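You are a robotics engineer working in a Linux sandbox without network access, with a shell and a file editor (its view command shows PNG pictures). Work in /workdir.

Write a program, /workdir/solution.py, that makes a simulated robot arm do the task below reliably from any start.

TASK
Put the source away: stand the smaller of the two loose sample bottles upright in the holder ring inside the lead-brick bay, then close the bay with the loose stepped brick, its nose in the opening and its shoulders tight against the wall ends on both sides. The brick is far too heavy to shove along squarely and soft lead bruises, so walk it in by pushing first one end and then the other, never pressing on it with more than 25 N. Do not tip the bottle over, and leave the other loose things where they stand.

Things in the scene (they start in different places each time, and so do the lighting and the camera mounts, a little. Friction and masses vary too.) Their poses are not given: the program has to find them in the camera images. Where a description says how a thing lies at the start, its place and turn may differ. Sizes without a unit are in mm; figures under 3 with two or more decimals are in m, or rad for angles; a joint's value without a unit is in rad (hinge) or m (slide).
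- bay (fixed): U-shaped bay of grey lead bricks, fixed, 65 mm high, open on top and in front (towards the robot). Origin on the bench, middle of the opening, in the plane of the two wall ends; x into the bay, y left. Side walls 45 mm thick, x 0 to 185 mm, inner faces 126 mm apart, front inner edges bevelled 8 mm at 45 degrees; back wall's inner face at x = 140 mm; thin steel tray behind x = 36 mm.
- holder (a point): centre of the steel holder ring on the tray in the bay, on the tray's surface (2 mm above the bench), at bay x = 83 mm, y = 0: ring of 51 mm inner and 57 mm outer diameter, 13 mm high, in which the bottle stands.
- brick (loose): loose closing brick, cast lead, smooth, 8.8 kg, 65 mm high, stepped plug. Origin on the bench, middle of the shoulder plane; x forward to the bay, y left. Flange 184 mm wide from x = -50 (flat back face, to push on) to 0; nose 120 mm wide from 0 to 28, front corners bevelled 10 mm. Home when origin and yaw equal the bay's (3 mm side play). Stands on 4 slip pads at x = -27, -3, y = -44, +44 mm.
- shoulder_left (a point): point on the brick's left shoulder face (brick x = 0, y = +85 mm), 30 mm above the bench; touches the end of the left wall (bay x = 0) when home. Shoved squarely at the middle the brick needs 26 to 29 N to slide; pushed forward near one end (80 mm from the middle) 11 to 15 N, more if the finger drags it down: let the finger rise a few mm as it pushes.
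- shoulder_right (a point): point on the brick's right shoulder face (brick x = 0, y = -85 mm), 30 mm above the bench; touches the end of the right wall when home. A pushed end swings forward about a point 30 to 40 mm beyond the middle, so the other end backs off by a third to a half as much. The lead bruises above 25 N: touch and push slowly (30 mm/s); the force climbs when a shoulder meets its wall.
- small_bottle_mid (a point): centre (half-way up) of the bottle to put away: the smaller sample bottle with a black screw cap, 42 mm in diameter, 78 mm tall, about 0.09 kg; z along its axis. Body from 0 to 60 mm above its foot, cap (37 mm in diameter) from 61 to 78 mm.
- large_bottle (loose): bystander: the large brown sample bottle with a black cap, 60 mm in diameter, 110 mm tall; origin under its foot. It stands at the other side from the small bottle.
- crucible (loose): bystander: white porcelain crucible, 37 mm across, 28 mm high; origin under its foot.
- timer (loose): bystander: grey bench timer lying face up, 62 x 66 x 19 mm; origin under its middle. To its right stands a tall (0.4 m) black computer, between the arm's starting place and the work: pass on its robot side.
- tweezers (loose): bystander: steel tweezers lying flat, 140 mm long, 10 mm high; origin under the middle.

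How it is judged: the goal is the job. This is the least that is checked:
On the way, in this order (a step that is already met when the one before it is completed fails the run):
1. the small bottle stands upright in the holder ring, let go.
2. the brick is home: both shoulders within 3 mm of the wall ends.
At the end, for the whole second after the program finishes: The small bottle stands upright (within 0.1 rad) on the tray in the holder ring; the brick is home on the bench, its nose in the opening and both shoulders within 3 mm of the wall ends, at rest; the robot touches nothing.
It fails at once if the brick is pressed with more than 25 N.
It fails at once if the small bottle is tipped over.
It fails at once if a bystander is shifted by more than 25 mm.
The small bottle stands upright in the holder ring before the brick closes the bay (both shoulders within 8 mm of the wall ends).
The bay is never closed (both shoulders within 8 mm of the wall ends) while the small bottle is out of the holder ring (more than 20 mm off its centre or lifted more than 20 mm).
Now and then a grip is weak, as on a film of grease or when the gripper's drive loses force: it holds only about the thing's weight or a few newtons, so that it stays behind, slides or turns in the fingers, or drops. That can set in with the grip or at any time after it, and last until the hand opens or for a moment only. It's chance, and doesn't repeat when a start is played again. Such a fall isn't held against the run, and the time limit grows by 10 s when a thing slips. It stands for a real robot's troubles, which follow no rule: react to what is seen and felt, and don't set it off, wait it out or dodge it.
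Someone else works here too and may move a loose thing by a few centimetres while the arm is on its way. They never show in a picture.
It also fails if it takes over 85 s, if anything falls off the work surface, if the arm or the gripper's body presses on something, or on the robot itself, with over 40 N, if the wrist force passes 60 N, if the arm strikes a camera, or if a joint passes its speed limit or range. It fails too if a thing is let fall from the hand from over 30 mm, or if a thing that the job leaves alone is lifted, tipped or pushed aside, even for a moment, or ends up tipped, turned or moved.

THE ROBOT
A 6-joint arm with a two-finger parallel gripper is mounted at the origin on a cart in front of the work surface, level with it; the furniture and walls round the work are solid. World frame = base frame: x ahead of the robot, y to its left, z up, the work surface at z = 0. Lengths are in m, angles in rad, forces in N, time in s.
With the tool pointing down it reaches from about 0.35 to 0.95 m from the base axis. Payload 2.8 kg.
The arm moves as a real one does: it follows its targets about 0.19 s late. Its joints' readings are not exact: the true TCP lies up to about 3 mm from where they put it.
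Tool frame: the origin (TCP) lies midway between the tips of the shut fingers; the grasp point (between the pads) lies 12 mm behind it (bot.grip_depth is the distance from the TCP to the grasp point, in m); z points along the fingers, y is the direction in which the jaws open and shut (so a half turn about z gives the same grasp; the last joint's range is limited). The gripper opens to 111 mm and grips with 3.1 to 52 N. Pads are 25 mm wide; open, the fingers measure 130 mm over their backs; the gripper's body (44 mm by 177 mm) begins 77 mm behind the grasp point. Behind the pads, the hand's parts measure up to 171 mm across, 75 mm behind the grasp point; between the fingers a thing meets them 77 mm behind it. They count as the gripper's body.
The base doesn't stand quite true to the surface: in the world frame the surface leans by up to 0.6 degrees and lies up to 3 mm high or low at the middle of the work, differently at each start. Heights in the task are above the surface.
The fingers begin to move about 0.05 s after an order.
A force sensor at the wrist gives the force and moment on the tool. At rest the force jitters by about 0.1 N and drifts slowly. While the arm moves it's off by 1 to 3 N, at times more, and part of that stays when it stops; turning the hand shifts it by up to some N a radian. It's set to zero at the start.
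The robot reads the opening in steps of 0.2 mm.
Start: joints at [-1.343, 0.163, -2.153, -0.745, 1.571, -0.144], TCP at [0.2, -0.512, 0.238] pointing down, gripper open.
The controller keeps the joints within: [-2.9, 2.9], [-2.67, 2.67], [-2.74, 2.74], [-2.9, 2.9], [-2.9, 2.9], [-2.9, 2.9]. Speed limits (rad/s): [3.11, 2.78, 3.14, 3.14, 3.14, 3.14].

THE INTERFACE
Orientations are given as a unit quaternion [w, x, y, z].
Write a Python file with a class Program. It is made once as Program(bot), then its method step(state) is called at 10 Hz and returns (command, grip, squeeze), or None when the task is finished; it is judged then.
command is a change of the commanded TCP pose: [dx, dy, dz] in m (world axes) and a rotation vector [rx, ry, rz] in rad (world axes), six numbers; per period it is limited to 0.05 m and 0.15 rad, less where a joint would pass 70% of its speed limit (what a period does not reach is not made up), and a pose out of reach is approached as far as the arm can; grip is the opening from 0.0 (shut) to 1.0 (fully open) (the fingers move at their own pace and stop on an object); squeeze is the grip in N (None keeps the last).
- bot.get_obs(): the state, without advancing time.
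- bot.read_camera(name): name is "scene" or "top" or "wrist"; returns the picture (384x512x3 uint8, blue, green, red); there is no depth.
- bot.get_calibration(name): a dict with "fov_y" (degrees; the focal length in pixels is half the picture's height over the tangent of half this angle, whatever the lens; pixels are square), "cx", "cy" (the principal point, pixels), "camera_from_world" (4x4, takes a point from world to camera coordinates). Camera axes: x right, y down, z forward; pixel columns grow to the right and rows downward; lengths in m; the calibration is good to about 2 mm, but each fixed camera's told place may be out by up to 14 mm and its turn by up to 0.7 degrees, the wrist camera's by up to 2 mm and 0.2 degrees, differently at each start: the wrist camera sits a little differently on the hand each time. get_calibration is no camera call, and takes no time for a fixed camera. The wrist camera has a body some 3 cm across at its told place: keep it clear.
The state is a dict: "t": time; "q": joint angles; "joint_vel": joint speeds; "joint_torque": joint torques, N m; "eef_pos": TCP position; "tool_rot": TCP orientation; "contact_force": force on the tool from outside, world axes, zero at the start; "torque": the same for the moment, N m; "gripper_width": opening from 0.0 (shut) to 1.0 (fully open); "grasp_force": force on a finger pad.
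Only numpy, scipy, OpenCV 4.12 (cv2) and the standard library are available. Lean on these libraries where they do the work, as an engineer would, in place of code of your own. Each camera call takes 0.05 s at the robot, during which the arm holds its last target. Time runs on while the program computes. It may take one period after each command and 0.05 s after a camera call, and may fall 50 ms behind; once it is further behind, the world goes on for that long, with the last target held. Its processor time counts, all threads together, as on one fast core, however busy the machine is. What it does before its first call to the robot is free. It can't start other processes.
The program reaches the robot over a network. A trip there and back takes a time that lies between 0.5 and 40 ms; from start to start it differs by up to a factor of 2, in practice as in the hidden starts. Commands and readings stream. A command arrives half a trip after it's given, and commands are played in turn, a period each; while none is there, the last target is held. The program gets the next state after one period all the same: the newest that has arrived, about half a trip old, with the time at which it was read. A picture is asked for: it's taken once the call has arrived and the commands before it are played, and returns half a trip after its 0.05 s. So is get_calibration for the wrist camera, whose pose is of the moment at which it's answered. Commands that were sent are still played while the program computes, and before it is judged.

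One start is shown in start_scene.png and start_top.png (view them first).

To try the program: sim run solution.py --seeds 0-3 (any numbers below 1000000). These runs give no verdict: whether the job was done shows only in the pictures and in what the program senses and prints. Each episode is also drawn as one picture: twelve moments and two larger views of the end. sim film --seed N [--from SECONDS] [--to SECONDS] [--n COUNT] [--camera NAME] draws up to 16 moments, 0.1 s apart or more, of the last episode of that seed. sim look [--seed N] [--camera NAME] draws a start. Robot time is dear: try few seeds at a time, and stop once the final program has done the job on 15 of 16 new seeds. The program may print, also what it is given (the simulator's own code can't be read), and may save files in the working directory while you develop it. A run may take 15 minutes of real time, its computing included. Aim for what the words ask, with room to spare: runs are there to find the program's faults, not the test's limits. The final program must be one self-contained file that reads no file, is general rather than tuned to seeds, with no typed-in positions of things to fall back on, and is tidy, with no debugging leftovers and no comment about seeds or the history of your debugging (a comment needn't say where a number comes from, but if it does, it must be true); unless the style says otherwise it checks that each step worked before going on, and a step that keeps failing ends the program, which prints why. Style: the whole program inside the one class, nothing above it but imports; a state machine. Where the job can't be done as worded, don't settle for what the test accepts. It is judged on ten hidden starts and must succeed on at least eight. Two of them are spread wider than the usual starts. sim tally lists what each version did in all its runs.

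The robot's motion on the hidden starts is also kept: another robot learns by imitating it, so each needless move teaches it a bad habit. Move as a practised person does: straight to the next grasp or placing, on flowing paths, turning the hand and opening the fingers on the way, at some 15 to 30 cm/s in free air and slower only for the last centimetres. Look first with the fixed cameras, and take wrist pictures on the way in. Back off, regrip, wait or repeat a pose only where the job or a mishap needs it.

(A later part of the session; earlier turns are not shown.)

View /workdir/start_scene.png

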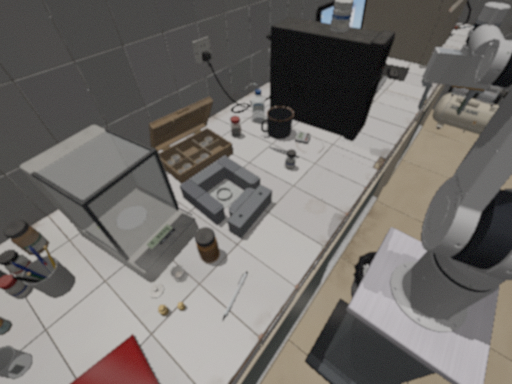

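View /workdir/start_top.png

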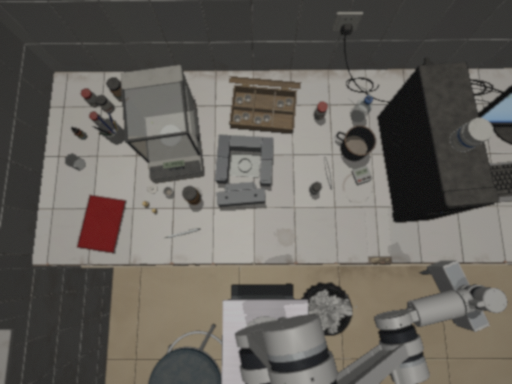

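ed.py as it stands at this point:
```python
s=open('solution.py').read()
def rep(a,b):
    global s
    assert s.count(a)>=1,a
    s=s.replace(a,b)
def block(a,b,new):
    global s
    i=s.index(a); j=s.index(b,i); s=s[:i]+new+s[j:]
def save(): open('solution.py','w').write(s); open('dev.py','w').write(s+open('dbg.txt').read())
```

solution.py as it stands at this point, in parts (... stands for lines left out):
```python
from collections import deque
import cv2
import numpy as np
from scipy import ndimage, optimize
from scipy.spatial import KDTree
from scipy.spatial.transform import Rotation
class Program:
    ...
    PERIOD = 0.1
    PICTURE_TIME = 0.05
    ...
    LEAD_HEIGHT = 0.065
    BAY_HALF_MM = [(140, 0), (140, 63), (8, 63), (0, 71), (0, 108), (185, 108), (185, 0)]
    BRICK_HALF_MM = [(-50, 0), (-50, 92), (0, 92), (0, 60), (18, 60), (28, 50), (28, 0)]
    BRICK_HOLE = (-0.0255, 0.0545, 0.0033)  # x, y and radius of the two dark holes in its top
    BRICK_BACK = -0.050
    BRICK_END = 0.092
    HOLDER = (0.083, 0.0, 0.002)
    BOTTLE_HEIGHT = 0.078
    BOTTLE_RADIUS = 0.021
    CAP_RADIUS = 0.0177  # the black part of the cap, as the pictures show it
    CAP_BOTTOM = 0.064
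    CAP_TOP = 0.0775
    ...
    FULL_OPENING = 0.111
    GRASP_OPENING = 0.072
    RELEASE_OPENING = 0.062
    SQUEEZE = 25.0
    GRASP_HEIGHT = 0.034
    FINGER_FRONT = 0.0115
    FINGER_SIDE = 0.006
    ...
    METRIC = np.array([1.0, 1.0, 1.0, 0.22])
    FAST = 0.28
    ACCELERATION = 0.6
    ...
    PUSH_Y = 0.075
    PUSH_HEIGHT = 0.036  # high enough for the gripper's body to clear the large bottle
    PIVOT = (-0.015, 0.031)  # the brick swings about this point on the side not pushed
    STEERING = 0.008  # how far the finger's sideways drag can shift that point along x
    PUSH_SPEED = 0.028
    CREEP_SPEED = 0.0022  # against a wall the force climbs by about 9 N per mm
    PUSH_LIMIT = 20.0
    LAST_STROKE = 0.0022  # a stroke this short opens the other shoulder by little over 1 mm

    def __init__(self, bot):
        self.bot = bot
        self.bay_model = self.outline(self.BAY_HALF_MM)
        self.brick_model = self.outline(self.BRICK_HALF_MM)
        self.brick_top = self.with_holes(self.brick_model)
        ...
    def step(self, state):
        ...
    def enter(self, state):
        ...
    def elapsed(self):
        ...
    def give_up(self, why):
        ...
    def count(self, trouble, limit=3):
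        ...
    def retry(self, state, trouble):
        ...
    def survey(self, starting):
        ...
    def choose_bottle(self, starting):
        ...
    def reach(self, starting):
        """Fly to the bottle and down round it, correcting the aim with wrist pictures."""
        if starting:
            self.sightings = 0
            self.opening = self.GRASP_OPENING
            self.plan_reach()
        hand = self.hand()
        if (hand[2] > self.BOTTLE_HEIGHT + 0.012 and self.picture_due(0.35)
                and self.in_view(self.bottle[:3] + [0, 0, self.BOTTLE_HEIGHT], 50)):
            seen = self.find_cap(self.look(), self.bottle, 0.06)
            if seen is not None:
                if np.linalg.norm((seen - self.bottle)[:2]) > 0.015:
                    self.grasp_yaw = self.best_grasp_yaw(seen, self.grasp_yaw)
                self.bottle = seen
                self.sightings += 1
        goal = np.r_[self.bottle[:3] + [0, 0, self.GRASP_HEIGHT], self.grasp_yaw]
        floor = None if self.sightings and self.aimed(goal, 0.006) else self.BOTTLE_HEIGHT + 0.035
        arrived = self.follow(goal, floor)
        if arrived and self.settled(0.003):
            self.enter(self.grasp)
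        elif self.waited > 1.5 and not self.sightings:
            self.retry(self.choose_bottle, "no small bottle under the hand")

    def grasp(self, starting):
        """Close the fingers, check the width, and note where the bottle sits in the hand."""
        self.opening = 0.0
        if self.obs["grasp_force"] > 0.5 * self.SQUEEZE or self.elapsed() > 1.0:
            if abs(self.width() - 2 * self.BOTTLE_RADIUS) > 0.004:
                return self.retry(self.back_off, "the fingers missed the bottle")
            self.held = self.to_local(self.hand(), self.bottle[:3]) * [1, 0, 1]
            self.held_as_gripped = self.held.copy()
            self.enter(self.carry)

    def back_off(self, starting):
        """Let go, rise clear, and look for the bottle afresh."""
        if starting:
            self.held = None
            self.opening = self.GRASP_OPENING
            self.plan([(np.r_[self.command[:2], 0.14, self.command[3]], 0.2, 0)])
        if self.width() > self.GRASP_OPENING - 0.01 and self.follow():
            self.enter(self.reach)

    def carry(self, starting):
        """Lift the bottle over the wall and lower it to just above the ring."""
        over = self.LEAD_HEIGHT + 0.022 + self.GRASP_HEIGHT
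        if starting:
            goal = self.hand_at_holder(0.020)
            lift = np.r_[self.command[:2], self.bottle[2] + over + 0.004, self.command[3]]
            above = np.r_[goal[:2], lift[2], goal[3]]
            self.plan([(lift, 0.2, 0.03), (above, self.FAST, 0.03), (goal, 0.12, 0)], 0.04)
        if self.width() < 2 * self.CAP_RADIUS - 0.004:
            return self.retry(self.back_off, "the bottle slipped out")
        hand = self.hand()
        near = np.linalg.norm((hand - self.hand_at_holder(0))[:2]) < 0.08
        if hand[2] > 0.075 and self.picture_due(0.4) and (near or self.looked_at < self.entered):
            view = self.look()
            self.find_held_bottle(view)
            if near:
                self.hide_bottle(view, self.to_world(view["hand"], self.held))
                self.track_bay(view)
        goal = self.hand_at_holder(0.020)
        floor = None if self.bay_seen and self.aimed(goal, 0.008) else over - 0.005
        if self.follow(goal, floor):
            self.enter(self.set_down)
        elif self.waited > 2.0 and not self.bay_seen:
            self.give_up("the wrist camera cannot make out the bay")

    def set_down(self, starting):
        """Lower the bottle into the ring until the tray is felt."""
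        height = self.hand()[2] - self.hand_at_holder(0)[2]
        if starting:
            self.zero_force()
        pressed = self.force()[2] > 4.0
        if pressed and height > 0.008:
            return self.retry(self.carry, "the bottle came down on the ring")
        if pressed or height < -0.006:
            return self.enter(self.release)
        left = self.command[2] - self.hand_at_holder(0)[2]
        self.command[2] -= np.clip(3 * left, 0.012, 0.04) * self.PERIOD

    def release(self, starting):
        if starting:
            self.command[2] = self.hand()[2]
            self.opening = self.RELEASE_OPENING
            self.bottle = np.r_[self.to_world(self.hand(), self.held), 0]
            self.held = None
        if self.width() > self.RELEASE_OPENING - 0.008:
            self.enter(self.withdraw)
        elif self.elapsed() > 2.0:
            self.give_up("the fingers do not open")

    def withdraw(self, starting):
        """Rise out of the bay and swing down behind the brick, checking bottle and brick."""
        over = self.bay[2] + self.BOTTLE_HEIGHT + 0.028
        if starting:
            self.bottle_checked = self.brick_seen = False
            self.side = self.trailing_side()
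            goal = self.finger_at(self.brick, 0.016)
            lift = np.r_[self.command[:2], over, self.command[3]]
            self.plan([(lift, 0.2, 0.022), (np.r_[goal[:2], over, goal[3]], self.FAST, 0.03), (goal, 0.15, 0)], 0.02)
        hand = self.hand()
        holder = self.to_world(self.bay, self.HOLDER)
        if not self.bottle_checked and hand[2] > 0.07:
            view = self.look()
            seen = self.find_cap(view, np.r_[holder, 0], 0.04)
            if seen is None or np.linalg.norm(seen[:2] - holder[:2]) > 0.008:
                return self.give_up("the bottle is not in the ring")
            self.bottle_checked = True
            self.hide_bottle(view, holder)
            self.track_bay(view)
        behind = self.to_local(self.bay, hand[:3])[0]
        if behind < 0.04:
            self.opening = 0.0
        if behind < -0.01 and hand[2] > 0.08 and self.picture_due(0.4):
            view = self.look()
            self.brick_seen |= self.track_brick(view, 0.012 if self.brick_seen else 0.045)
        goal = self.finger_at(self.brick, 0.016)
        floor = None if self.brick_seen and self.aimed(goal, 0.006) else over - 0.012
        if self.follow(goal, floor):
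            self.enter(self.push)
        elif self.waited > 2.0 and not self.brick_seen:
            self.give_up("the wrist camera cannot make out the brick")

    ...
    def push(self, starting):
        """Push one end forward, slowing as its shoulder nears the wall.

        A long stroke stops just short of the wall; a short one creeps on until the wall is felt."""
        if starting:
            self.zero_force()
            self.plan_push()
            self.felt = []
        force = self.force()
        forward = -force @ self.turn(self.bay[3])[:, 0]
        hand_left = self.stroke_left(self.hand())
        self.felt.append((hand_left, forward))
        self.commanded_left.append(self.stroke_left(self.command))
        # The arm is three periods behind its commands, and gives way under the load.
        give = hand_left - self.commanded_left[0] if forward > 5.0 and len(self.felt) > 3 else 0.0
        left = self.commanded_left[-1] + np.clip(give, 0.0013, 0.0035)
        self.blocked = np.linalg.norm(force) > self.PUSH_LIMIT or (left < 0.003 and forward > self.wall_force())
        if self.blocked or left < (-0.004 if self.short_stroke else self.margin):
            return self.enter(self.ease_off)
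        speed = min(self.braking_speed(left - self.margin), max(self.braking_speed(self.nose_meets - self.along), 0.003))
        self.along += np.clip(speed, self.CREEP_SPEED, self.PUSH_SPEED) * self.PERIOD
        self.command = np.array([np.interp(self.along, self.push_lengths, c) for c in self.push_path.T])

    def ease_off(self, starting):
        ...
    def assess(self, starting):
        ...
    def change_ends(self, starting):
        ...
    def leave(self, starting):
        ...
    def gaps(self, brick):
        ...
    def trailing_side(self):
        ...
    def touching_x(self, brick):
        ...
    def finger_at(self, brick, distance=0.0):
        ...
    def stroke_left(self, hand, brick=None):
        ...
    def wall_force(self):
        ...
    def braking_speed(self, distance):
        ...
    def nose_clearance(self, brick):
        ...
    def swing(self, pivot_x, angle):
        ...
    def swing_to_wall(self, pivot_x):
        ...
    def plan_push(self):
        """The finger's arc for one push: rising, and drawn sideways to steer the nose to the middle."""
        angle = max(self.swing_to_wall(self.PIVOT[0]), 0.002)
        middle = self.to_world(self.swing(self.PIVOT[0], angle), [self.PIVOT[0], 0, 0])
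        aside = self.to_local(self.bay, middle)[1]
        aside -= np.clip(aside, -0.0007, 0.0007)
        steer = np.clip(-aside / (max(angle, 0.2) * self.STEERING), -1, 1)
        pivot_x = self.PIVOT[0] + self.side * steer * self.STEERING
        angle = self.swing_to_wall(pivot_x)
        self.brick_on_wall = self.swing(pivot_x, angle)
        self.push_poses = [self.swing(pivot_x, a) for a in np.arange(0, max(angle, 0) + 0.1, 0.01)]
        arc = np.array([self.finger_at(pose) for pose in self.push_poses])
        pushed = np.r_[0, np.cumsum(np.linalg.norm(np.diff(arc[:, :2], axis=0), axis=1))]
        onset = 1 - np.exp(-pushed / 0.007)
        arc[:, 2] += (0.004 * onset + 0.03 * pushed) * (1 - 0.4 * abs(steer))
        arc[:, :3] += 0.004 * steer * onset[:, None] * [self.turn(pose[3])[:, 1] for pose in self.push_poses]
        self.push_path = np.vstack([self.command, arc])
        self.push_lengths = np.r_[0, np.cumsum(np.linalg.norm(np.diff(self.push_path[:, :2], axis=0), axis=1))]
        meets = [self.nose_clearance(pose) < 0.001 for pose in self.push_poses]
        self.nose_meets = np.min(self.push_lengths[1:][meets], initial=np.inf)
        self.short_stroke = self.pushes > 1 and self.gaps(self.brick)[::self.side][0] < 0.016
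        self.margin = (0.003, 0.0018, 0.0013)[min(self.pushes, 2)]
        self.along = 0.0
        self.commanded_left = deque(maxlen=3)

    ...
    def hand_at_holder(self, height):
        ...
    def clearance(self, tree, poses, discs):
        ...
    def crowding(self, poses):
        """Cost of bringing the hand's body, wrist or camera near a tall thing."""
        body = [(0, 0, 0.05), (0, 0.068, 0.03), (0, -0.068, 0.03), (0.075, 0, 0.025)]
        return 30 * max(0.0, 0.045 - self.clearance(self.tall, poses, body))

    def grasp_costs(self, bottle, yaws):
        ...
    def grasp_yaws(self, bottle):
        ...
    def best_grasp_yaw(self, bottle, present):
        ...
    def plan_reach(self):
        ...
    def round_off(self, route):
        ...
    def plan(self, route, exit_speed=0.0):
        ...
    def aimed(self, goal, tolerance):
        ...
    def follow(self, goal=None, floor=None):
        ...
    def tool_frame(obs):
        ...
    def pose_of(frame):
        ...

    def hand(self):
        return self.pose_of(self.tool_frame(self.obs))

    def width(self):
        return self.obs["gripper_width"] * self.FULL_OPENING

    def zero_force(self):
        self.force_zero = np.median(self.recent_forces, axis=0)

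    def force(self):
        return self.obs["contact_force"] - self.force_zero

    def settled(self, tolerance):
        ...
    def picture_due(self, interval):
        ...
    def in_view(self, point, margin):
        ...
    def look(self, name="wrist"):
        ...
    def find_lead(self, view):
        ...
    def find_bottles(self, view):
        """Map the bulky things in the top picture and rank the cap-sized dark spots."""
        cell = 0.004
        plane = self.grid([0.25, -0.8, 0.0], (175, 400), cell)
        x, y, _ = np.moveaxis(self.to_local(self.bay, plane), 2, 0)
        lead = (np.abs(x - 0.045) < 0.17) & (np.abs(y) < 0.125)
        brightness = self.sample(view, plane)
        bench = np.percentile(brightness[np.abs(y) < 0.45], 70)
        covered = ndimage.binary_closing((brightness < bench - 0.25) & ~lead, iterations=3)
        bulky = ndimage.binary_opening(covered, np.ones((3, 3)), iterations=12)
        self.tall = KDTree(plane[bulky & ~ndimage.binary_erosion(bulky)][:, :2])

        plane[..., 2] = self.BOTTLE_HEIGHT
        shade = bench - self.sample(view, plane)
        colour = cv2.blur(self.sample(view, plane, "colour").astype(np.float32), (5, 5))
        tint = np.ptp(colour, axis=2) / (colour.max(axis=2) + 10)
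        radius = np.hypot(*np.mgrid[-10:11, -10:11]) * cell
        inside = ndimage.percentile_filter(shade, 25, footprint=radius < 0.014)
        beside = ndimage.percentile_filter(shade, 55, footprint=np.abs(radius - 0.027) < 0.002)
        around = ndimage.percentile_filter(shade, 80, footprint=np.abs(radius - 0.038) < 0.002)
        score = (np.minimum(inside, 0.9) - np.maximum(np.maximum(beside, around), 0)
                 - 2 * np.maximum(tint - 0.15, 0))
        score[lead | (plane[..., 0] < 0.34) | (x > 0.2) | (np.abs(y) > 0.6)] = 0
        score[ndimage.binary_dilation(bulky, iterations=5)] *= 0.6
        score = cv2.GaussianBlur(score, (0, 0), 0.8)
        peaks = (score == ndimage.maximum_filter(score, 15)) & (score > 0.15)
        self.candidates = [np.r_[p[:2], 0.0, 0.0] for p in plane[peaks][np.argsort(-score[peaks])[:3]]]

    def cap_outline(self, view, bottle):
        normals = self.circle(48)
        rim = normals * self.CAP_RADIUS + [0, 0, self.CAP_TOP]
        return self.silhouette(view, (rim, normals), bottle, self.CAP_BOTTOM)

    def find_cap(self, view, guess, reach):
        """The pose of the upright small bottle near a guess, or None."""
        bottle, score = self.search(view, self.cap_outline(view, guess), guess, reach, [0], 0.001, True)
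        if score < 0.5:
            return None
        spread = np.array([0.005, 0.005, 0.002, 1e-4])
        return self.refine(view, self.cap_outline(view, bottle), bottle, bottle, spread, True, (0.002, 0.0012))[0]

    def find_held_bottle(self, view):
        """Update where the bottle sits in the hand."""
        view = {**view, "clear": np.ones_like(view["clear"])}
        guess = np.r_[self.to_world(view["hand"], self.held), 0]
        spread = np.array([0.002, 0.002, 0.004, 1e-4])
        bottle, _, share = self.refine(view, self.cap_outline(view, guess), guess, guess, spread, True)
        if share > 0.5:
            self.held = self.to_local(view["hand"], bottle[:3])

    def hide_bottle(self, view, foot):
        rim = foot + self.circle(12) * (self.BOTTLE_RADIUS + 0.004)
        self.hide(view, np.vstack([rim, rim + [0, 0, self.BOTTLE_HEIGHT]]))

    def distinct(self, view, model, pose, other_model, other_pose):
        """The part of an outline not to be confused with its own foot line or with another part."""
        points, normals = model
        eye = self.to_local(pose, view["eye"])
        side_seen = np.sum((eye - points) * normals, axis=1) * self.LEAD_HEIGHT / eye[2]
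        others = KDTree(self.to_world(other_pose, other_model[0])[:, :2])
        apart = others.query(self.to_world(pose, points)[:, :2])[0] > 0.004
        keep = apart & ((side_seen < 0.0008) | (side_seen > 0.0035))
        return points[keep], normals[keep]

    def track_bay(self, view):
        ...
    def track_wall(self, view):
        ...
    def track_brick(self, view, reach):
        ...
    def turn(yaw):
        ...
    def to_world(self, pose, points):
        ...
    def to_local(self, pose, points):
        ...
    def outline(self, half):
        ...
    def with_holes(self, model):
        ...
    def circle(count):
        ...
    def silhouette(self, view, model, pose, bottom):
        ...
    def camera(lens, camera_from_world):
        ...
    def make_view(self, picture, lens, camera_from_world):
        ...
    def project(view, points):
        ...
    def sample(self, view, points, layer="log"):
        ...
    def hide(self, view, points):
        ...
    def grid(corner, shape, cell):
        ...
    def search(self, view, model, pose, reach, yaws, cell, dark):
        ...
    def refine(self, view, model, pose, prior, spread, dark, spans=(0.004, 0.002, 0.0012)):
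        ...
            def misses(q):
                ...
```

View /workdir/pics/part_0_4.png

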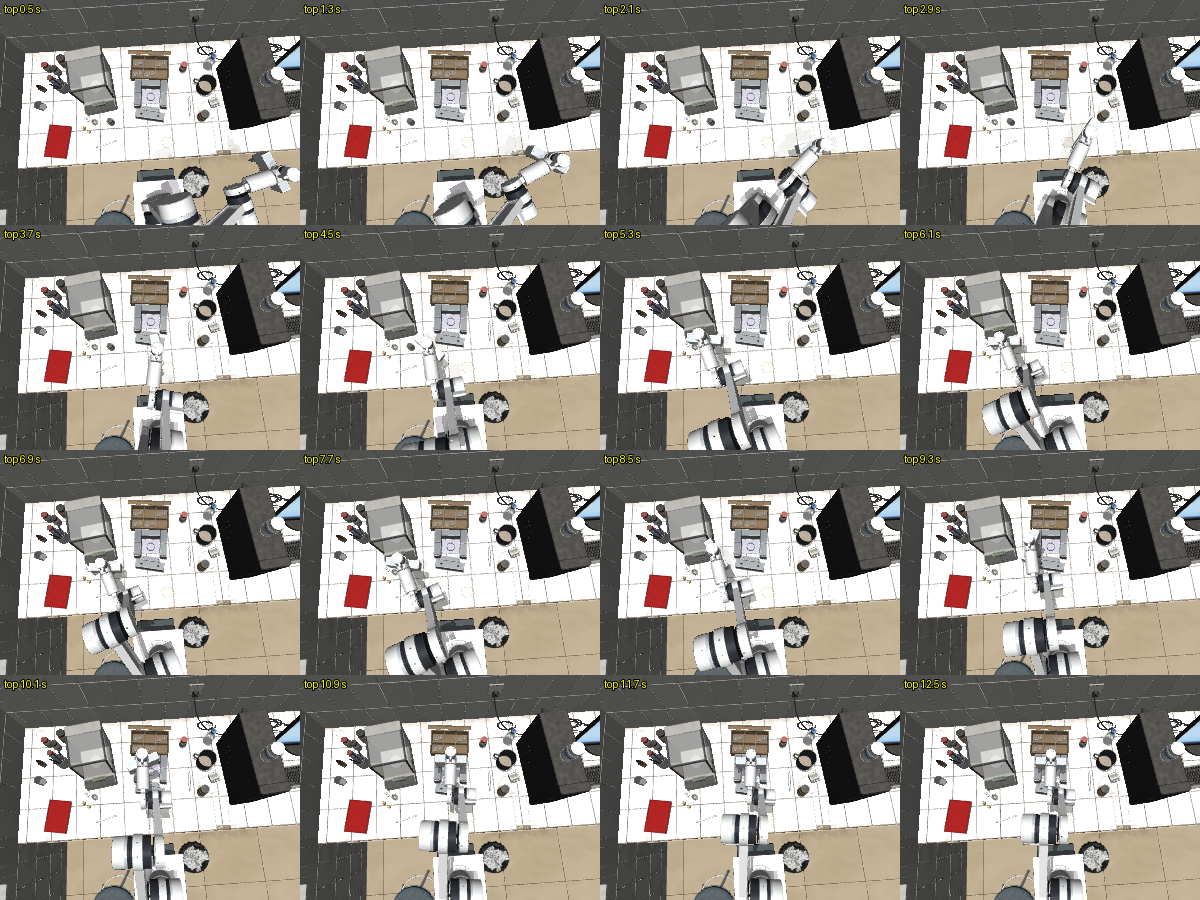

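```bash
cd /workdir; python3 - <<'E'
from ed import *
rep("LAST_STROKE = 0.0022  # a stroke this short opens the other shoulder by little over 1 mm","LAST_STROKE = 0.003  # a stroke opens the other shoulder by about half its length")
rep("(0.003, 0.0018, 0.0013)[min(self.pushes, 2)]","(0.003, 0.0018, 0.0013, 0.0013, 0.0009)[min(self.pushes, 4)]")
rep('''        meets = [self.nose_clearance(pose) < 0.001 for pose in self.push_poses]
        self.nose_meets = np.min(self.push_lengths[1:][meets], initial=np.inf)
''','''        clearance = np.array([self.nose_clearance(pose) for pose in self.push_poses])
        self.tight_spots = self.push_lengths[1:-1][(clearance[1:] < 0.001) & (np.diff(clearance) < 0)]
''')
rep('''        speed = min(self.braking_speed(left - self.margin), max(self.braking_speed(self.nose_meets - self.along), 0.003))
''','''        tight_spot = np.min(self.tight_spots[self.tight_spots > self.along - 0.005], initial=np.inf)
        speed = min(self.braking_speed(left - self.margin), self.braking_speed(tight_spot - self.along))
''')
rep('''        self.tall = KDTree(plane[bulky & ~ndimage.binary_erosion(bulky)][:, :2])
''','''        labels, count = ndimage.label(bulky)
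        blackness = ndimage.sum_labels(bench - brightness, labels, np.arange(1, max(count, 1) + 1))
        rim = bulky & ~ndimage.binary_erosion(bulky)
        self.computer = KDTree(plane[rim & (labels == 1 + blackness.argmax())][:, :2])
        self.bulky = KDTree(plane[rim][:, :2])
''')
rep('''near a tall thing."""''','''near the tall computer or over bulky things."""''')
rep('''        return 30 * max(0.0, 0.045 - self.clearance(self.tall, poses, body))
''','''        return (30 * max(0.0, 0.045 - self.clearance(self.computer, poses, body))
                + 10 * max(0.0, 0.005 - self.clearance(self.bulky, poses, body)))
''')
block("    def grasp(self","    def set_down",'''    def grasp(self, starting):
        """Close the fingers, check the grip, and note where the bottle sits in the hand."""
        self.opening = 0.0
        gripped = abs(self.width() - 2 * self.BOTTLE_RADIUS) < 0.003
        if gripped and self.obs["grasp_force"] > 0.5 * self.SQUEEZE:
            self.held = self.to_local(self.hand(), self.bottle[:3]) * [1, 0, 1]
            self.grip_width = self.width()
            self.enter(self.carry)
        elif self.elapsed() > 0.9:
            self.retry(self.recover, "the grip is weak" if gripped else "the fingers missed the bottle")

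    def carry(self, starting):
        """Lift the bottle over the wall and lower it to just above the ring, watching the grip."""
        goal = self.hand_at_holder(0.020)
        over = self.hand_at_holder(self.LEAD_HEIGHT + 0.024)[2]
        if starting:
            self.picked_at = self.hand()
            lift = np.r_[self.command[:2], max(over, self.command[2] + 0.03), self.command[3]]
            above = np.r_[goal[:2], lift[2], goal[3]]
            self.plan([(lift, 0.2, 0.03), (above, self.FAST, 0.03), (goal, 0.12, 0)], 0.04)
        if self.hand_empty():
            return self.retry(self.recover, "the bottle slipped out")
        hand = self.hand()
        near = np.linalg.norm((hand - goal)[:2]) < 0.09
        narrowed = self.width() < self.grip_width - 0.002
        weak = self.obs["grasp_force"] < 0.3 * self.SQUEEZE
        slid = 0.0
        if narrowed or (hand[2] > self.picked_at[2] + 0.04 and self.picture_due(0.4)
                        and (near or self.looked_at < self.entered)):
            view = self.look()
            self.grip_width = self.width()
            slid = self.track_held_bottle(view)
            if near:
                self.hide_bottle(view, self.to_world(view["hand"], self.held))
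                self.track_bay(view)
        if (weak or narrowed or slid > 0.008) and np.linalg.norm((hand - self.picked_at)[:2]) < 0.03 and not near:
            return self.retry(self.put_back, "the bottle is slipping")
        goal = self.hand_at_holder(0.020)
        floor = None if self.bay_seen and self.aimed(goal, 0.008) else over - 0.008
        if self.follow(goal, floor):
            self.enter(self.set_down)
        elif self.waited > 2.0 and not self.bay_seen:
            self.give_up("the wrist camera cannot make out the bay")

    def put_back(self, starting):
        """Stand a slipping bottle where it came from, to take a fresh grip."""
        if starting:
            self.zero_force()
            goal = np.r_[self.picked_at[:2], self.bottle[2] - self.held[2] + 0.004, self.command[3]]
            self.plan([(np.r_[goal[:2], self.command[2], goal[3]], 0.1, 0.02), (goal, 0.1, 0)], 0.015)
        if self.hand_empty() or self.force()[2] > 5.0 or self.hand()[2] < self.picked_at[2] - 0.002:
            return self.enter(self.recover)
        if self.progress < self.lengths[-1] - 1e-4:
            self.follow()
        else:
            self.command[2] -= 0.015 * self.PERIOD

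    def recover(self, starting):
        """Let go, rise to where the camera overlooks the spot, and find the bottle again."""
        if starting:
            self.held = None
            self.opening = self.GRASP_OPENING
            self.lost_at = self.hand()
            self.command[2] = max(self.command[2], self.lost_at[2])
            self.plan([(np.r_[self.lost_at[:2], 0.17, self.command[3]], 0.2, 0)])
        if self.width() < 2 * self.BOTTLE_RADIUS + 0.008 and self.elapsed() < 1.0:
            return
        if not (self.follow() and self.settled(0.005)):
            return
        view = self.look()
        found = [self.find_cap(view, np.r_[self.lost_at[:2], self.bay[2] + height, 0], 0.13)
                 for height in (0.0, self.LEAD_HEIGHT)]
        bottle, _ = max(found, key=lambda result: result[1])
        if bottle is None:
            return self.enter(self.stand_aside)
        self.bottle = bottle
        self.track_bay(view)
        self.enter(self.withdraw if self.in_ring(bottle) else self.reach)

    def stand_aside(self, starting):
        """Take the arm out of the top camera's way and survey the bench again."""
        if starting:
            bearing = -0.7 * np.sign(self.command[1] or 1.0)
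            self.plan([(np.array([0.42 * np.cos(bearing), 0.42 * np.sin(bearing), 0.2, 0.0]), self.FAST, 0)])
        if self.follow():
            self.find_bottles(self.look("top"))
            self.retry(self.choose_bottle, "the bottle was not standing near the hand")

''')
rep('''        pressed = self.force()[2] > 4.0
''','''        if self.hand_empty():
            return self.retry(self.recover, "the bottle slipped out")
        pressed = self.force()[2] > 4.0
''')
rep('''        if pressed and height > 0.008:
            return self.retry(self.carry, "the bottle came down on the ring")
''','''        if pressed and height > 0.008:
            self.track_held_bottle(self.look())
            if self.hand()[2] - self.hand_at_holder(0)[2] > 0.008:
                return self.retry(self.carry, "the bottle came down on the ring")
''')
rep('''            seen = self.find_cap(view, np.r_[holder, 0], 0.04)
            if seen is None or np.linalg.norm(seen[:2] - holder[:2]) > 0.008:
                return self.give_up("the bottle is not in the ring")
''','''            seen, _ = self.find_cap(view, np.r_[holder, 0], 0.04)
            if seen is None or not self.in_ring(seen):
                return self.retry(self.recover, "the bottle is not in the ring")
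''')
rep("seen = self.find_cap(self.look(), self.bottle, 0.06)","seen, _ = self.find_cap(self.look(), self.bottle, 0.06)")
block("    def find_cap(","    def hide_bottle",'''    def find_cap(self, view, guess, reach):
        """The pose of the upright small bottle near a guess (None if there is none), and its score."""
        bottle, score = self.search(view, self.cap_outline(view, guess), guess, reach, [0], 0.001, True)
        if score < 0.4:
            return None, 0.0
        spread = np.array([0.005, 0.005, 0.002, 1e-4])
        bottle, _, share = self.refine(view, self.cap_outline(view, bottle), bottle, bottle, spread, True)
        return (bottle, score * share) if score * share > 0.45 else (None, 0.0)

    def in_ring(self, bottle):
        offset = bottle[:3] - self.to_world(self.bay, self.HOLDER)
        return np.linalg.norm(offset[:2]) < 0.007 and offset[2] < 0.008

    def track_held_bottle(self, view):
        """Update where the bottle sits in the hand; returns how far it has slid down."""
        view = {**view, "clear": np.ones_like(view["clear"])}
        guesses = [np.r_[self.to_world(view["hand"], self.held - [0, 0, slide]), 0]
                   for slide in np.arange(-0.012, 0.046, 0.003)]
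        guess = max(guesses, key=lambda g: self.search(view, self.cap_outline(view, g), g, 0.002, [0], 0.001, True)[1])
        spread = np.array([0.002, 0.002, 0.004, 1e-4])
        bottle, _, share = self.refine(view, self.cap_outline(view, guess), guess, guess, spread, True)
        if share < 0.5:
            return 0.0
        before, self.held = self.held, self.to_local(view["hand"], bottle[:3])
        return before[2] - self.held[2]

''')
rep('''    def zero_force(self):''','''    def hand_empty(self):
        return self.width() < 2 * self.CAP_RADIUS - 0.004

    def zero_force(self):''')
save()
E
sim run dev.py --seeds 6-13
```

```text
seed 6: ran (36.78 s, 0.34 s of it while the program computed)
  peaks (forces smoothed over 0.04 s; joint_speed as a share of its limit): {'wrist_N': 18.27, 'joint_speed': 0.22}
  printed:
    tag 445
    Brick home after 7 pushes, the last of 2.7 mm.
    (0.07, reach) (3.42, grasp) (3.83, carry) (6.21, set_down) (7.11, release) (7.41, withdraw, [1.2, -0.7, 3.5]) (9.51, push, [22.2, 33.4], 3.0) (11.88, change_ends, [37.5, 2.4], 2.1, F13.0, , n9.7) (15.04, change_ends, [4.6, 19.7], 2.8, F12.9, , n7.1) (17.8, change_ends, [13.3, 2.3], 2.0, F11.5, , n0.2) (24.17, change_ends, [-0.1, 8.9], 1.7, F17.5, B, n3.1) (27.83, change_ends, [4.6, -0.2], 1.0, F16.5, B, n1.1) (31.4, change_ends, [-0.1, 2.2], 1.3, F17.2, B, n3.9) (35.07, leave, [0.7, -0.0], 1.0, F17.5, B, n4.1) (35.47, None)
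seed 7: ran (31.16 s, 0.4 s of it while the program computed)
  peaks (forces smoothed over 0.04 s; joint_speed as a share of its limit): {'wrist_N': 56.99, 'joint_speed': 0.31}
  printed:
    tag 3502
    5.2 s: the bottle is slipping
    Brick home after 7 pushes, the last of 2.3 mm.
    (0.07, reach) (4.63, grasp) (5.03, carry) (5.23, put_back) (6.23, recover) (7.6, reach) (9.28, grasp) (9.68, carry) (12.07, set_down) (13.07, release) (13.38, withdraw, [1.3, -0.8, 2.3]) (15.57, push, [43.8, 22.1], 3.9) (17.64, change_ends, [-0.3, 41.0], 3.3, F44.0, B, n14.3) (20.61, change_ends, [20.8, -0.3], -0.5, F43.3, B, n4.6) (22.88, change_ends, [-0.2, 9.8], 0.9, F43.7, B, n2.1) (24.64, change_ends, [4.5, -0.1], -0.4, F39.8, B, n2.6) (26.31, change_ends, [-0.2, 2.2], 0.6, F51.1, B, n3.2) (27.88, change_ends, [0.8, -0.1], -0.4, F50.8, B, n3.2) (29.44, leave, [-0.2, -0.1], 0.4, F52.9, B, n2.6) (29.84, None)
seed 8: ran (42.71 s, 0.3 s of it while the program computed)
  peaks (forces smoothed over 0.04 s; joint_speed as a share of its limit): {'wrist_N': 18.3, 'joint_speed': 0.35}; upsets: ['small_bottle was moved 16 mm at 2.7 s']
  printed:
    tag 3406
    Brick home after 8 pushes, the last of 1.6 mm.
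    (0.07, reach) (4.48, grasp) (4.88, carry) (8.55, set_down) (9.65, release) (9.95, withdraw, [1.5, -0.2, 1.4]) (12.05, push, [24.4, 32.9], -1.6) (14.32, change_ends, [38.1, 4.2], -1.1, F13.4, , n12.7) (17.59, change_ends, [3.4, 22.9], -0.2, F12.5, , n5.8) (20.36, change_ends, [11.2, 3.7], -0.3, F13.3, , n2.0) (25.12, change_ends, [-0.3, 12.0], 0.3, F17.8, B, n1.2) (29.29, change_ends, [5.1, -0.1], 0.4, F16.8, B, n1.7) (32.96, change_ends, [-0.0, 2.9], 0.4, F16.9, B, n2.8) (37.02, change_ends, [0.8, -0.2], 0.6, F17.8, B, n2.2) (40.99, leave, [-0.1, 0.8], 0.5, F17.2, B, n2.6) (41.39, None)
seed 9: ran (37.78 s, 0.21 s of it while the program computed)
  peaks (forces smoothed over 0.04 s; joint_speed as a share of its limit): {'wrist_N': 19.6, 'joint_speed': 0.25}; upsets: ['small_bottle was moved 22 mm at 2.3 s']
  printed:
    tag 8881
    Brick home after 8 pushes, the last of 1.4 mm.
    (0.08, reach) (3.7, grasp) (4.1, carry) (6.5, set_down) (7.3, release) (7.6, withdraw, [0.7, -0.3, 4.3]) (9.91, push, [43.9, 16.8], 4.3) (12.38, change_ends, [2.0, 33.7], 3.5, F14.6, , n12.0) (15.65, change_ends, [18.0, 2.5], 1.1, F11.9, , n2.9) (18.32, change_ends, [2.3, 11.4], 2.0, F13.7, , n3.5) (22.29, change_ends, [7.9, -0.1], 1.4, F18.9, B, n0.2) (25.76, change_ends, [-0.1, 4.5], 1.6, F20.1, B, n3.8) (29.43, change_ends, [1.1, -0.1], 1.1, F18.3, B, n1.7) (32.4, change_ends, [-0.1, 1.4], 1.5, F17.9, B, n4.2) (36.07, leave, [-0.6, -0.1], 1.1, F19.7, B, n4.0) (36.47, None)
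seed 10: ran (36.38 s, 0.31 s of it while the program computed)
  peaks (forces smoothed over 0.04 s; joint_speed as a share of its limit): {'wrist_N': 16.87, 'joint_speed': 0.27}
  printed:
    tag 7035
    Brick home after 7 pushes, the last of 2.4 mm.
    (0.09, reach) (4.78, grasp) (5.17, carry) (7.77, set_down) (8.77, release) (9.07, withdraw, [0.9, -0.6, 2.0]) (11.31, push, [42.3, 20.0], -8.0) (14.08, change_ends, [3.1, 40.9], -5.2, F10.2, , n9.1) (17.36, change_ends, [20.0, 2.3], -4.8, F14.2, , n8.3) (20.14, change_ends, [2.0, 11.5], -2.0, F11.7, , n-0.5) (23.92, change_ends, [7.7, -0.2], -2.1, F16.5, B, n3.8) (27.49, change_ends, [-0.2, 5.0], -1.3, F17.4, B, n0.8) (30.87, change_ends, [1.5, -0.1], -1.7, F16.3, B, n4.5) (34.65, leave, [-0.2, 1.1], -1.2, F16.7, B, n4.3) (35.05, None)
seed 11: ran (40.9 s, 0.25 s of it while the program computed)
  peaks (forces smoothed over 0.04 s; joint_speed as a share of its limit): {'wrist_N': 18.01, 'joint_speed': 0.3}
  printed:
    tag 1539
    Brick home after 8 pushes, the last of 1.8 mm.
    (0.07, reach) (5.86, grasp) (6.26, carry) (9.73, set_down) (10.73, release) (11.03, withdraw, [0.7, -0.6, 1.7]) (13.14, push, [21.9, 48.1], 8.8) (16.01, change_ends, [43.8, 4.2], 6.7, F12.5, , n9.7) (21.98, change_ends, [1.7, 24.6], 6.3, F14.3, , n11.0) (24.84, change_ends, [10.9, 0.4], 2.1, F11.6, , n-0.8) (28.51, change_ends, [-0.8, 12.5], 1.5, F16.2, B, n2.3) (31.18, change_ends, [2.3, -0.1], 0.9, F17.9, B, n1.7) (34.25, change_ends, [-0.3, 2.4], 1.5, F18.2, B, n4.0) (37.02, change_ends, [-1.3, -0.2], 0.8, F17.2, B, n2.3) (39.18, leave, [-0.3, 1.2], 1.4, F17.2, B, n1.8) (39.58, None)
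seed 12: ran (36.58 s, 0.32 s of it while the program computed)
  peaks (forces smoothed over 0.04 s; joint_speed as a share of its limit): {'wrist_N': 17.7, 'joint_speed': 0.25}
  printed:
    tag 1803
    Brick home after 7 pushes, the last of 2.6 mm.
    (0.07, reach) (4.78, grasp) (5.18, carry) (7.79, set_down) (8.79, release) (9.09, withdraw, [1.3, -0.8, 2.4]) (11.29, push, [19.8, 45.7], -2.2) (13.96, change_ends, [39.2, 1.7], -2.0, F14.4, , n13.1) (17.32, change_ends, [2.0, 22.3], 0.5, F9.9, , n5.8) (20.19, change_ends, [11.5, 2.2], -0.6, F10.7, , n2.0) (23.96, change_ends, [-0.3, 9.3], 0.1, F17.0, B, n1.5) (27.62, change_ends, [3.2, -0.1], -0.5, F17.4, B, n2.9) (31.09, change_ends, [-0.2, 2.4], 0.0, F16.8, B, n2.6) (34.86, leave, [-0.8, 0.0], -0.4, F15.6, B, n2.4) (35.26, None)
seed 13: stopped at 11.93 s: the force at the wrist passed 60 N (11.93 s, 0.22 s of it while the program computed)
  peaks (forces smoothed over 0.04 s; joint_speed as a share of its limit): {'wrist_N': 75.86, 'joint_speed': 0.37}; upsets: ['small_bottle was moved 32 mm at 3.3 s']
  printed:
    tag 5070
seed 6 drawn, picture: /workdir/pics/film_38_6.png
seed 7 drawn, picture: /workdir/pics/film_38_7.png
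seed 8 drawn, picture: /workdir/pics/film_38_8.png
seed 9 drawn, picture: /workdir/pics/film_38_9.png
seed 10 drawn, picture: /workdir/pics/film_38_10.png
seed 11 drawn, picture: /workdir/pics/film_38_11.png
seed 12 drawn, picture: /workdir/pics/film_38_12.png
seed 13 drawn, picture: /workdir/pics/film_38_13.png
8 run
```

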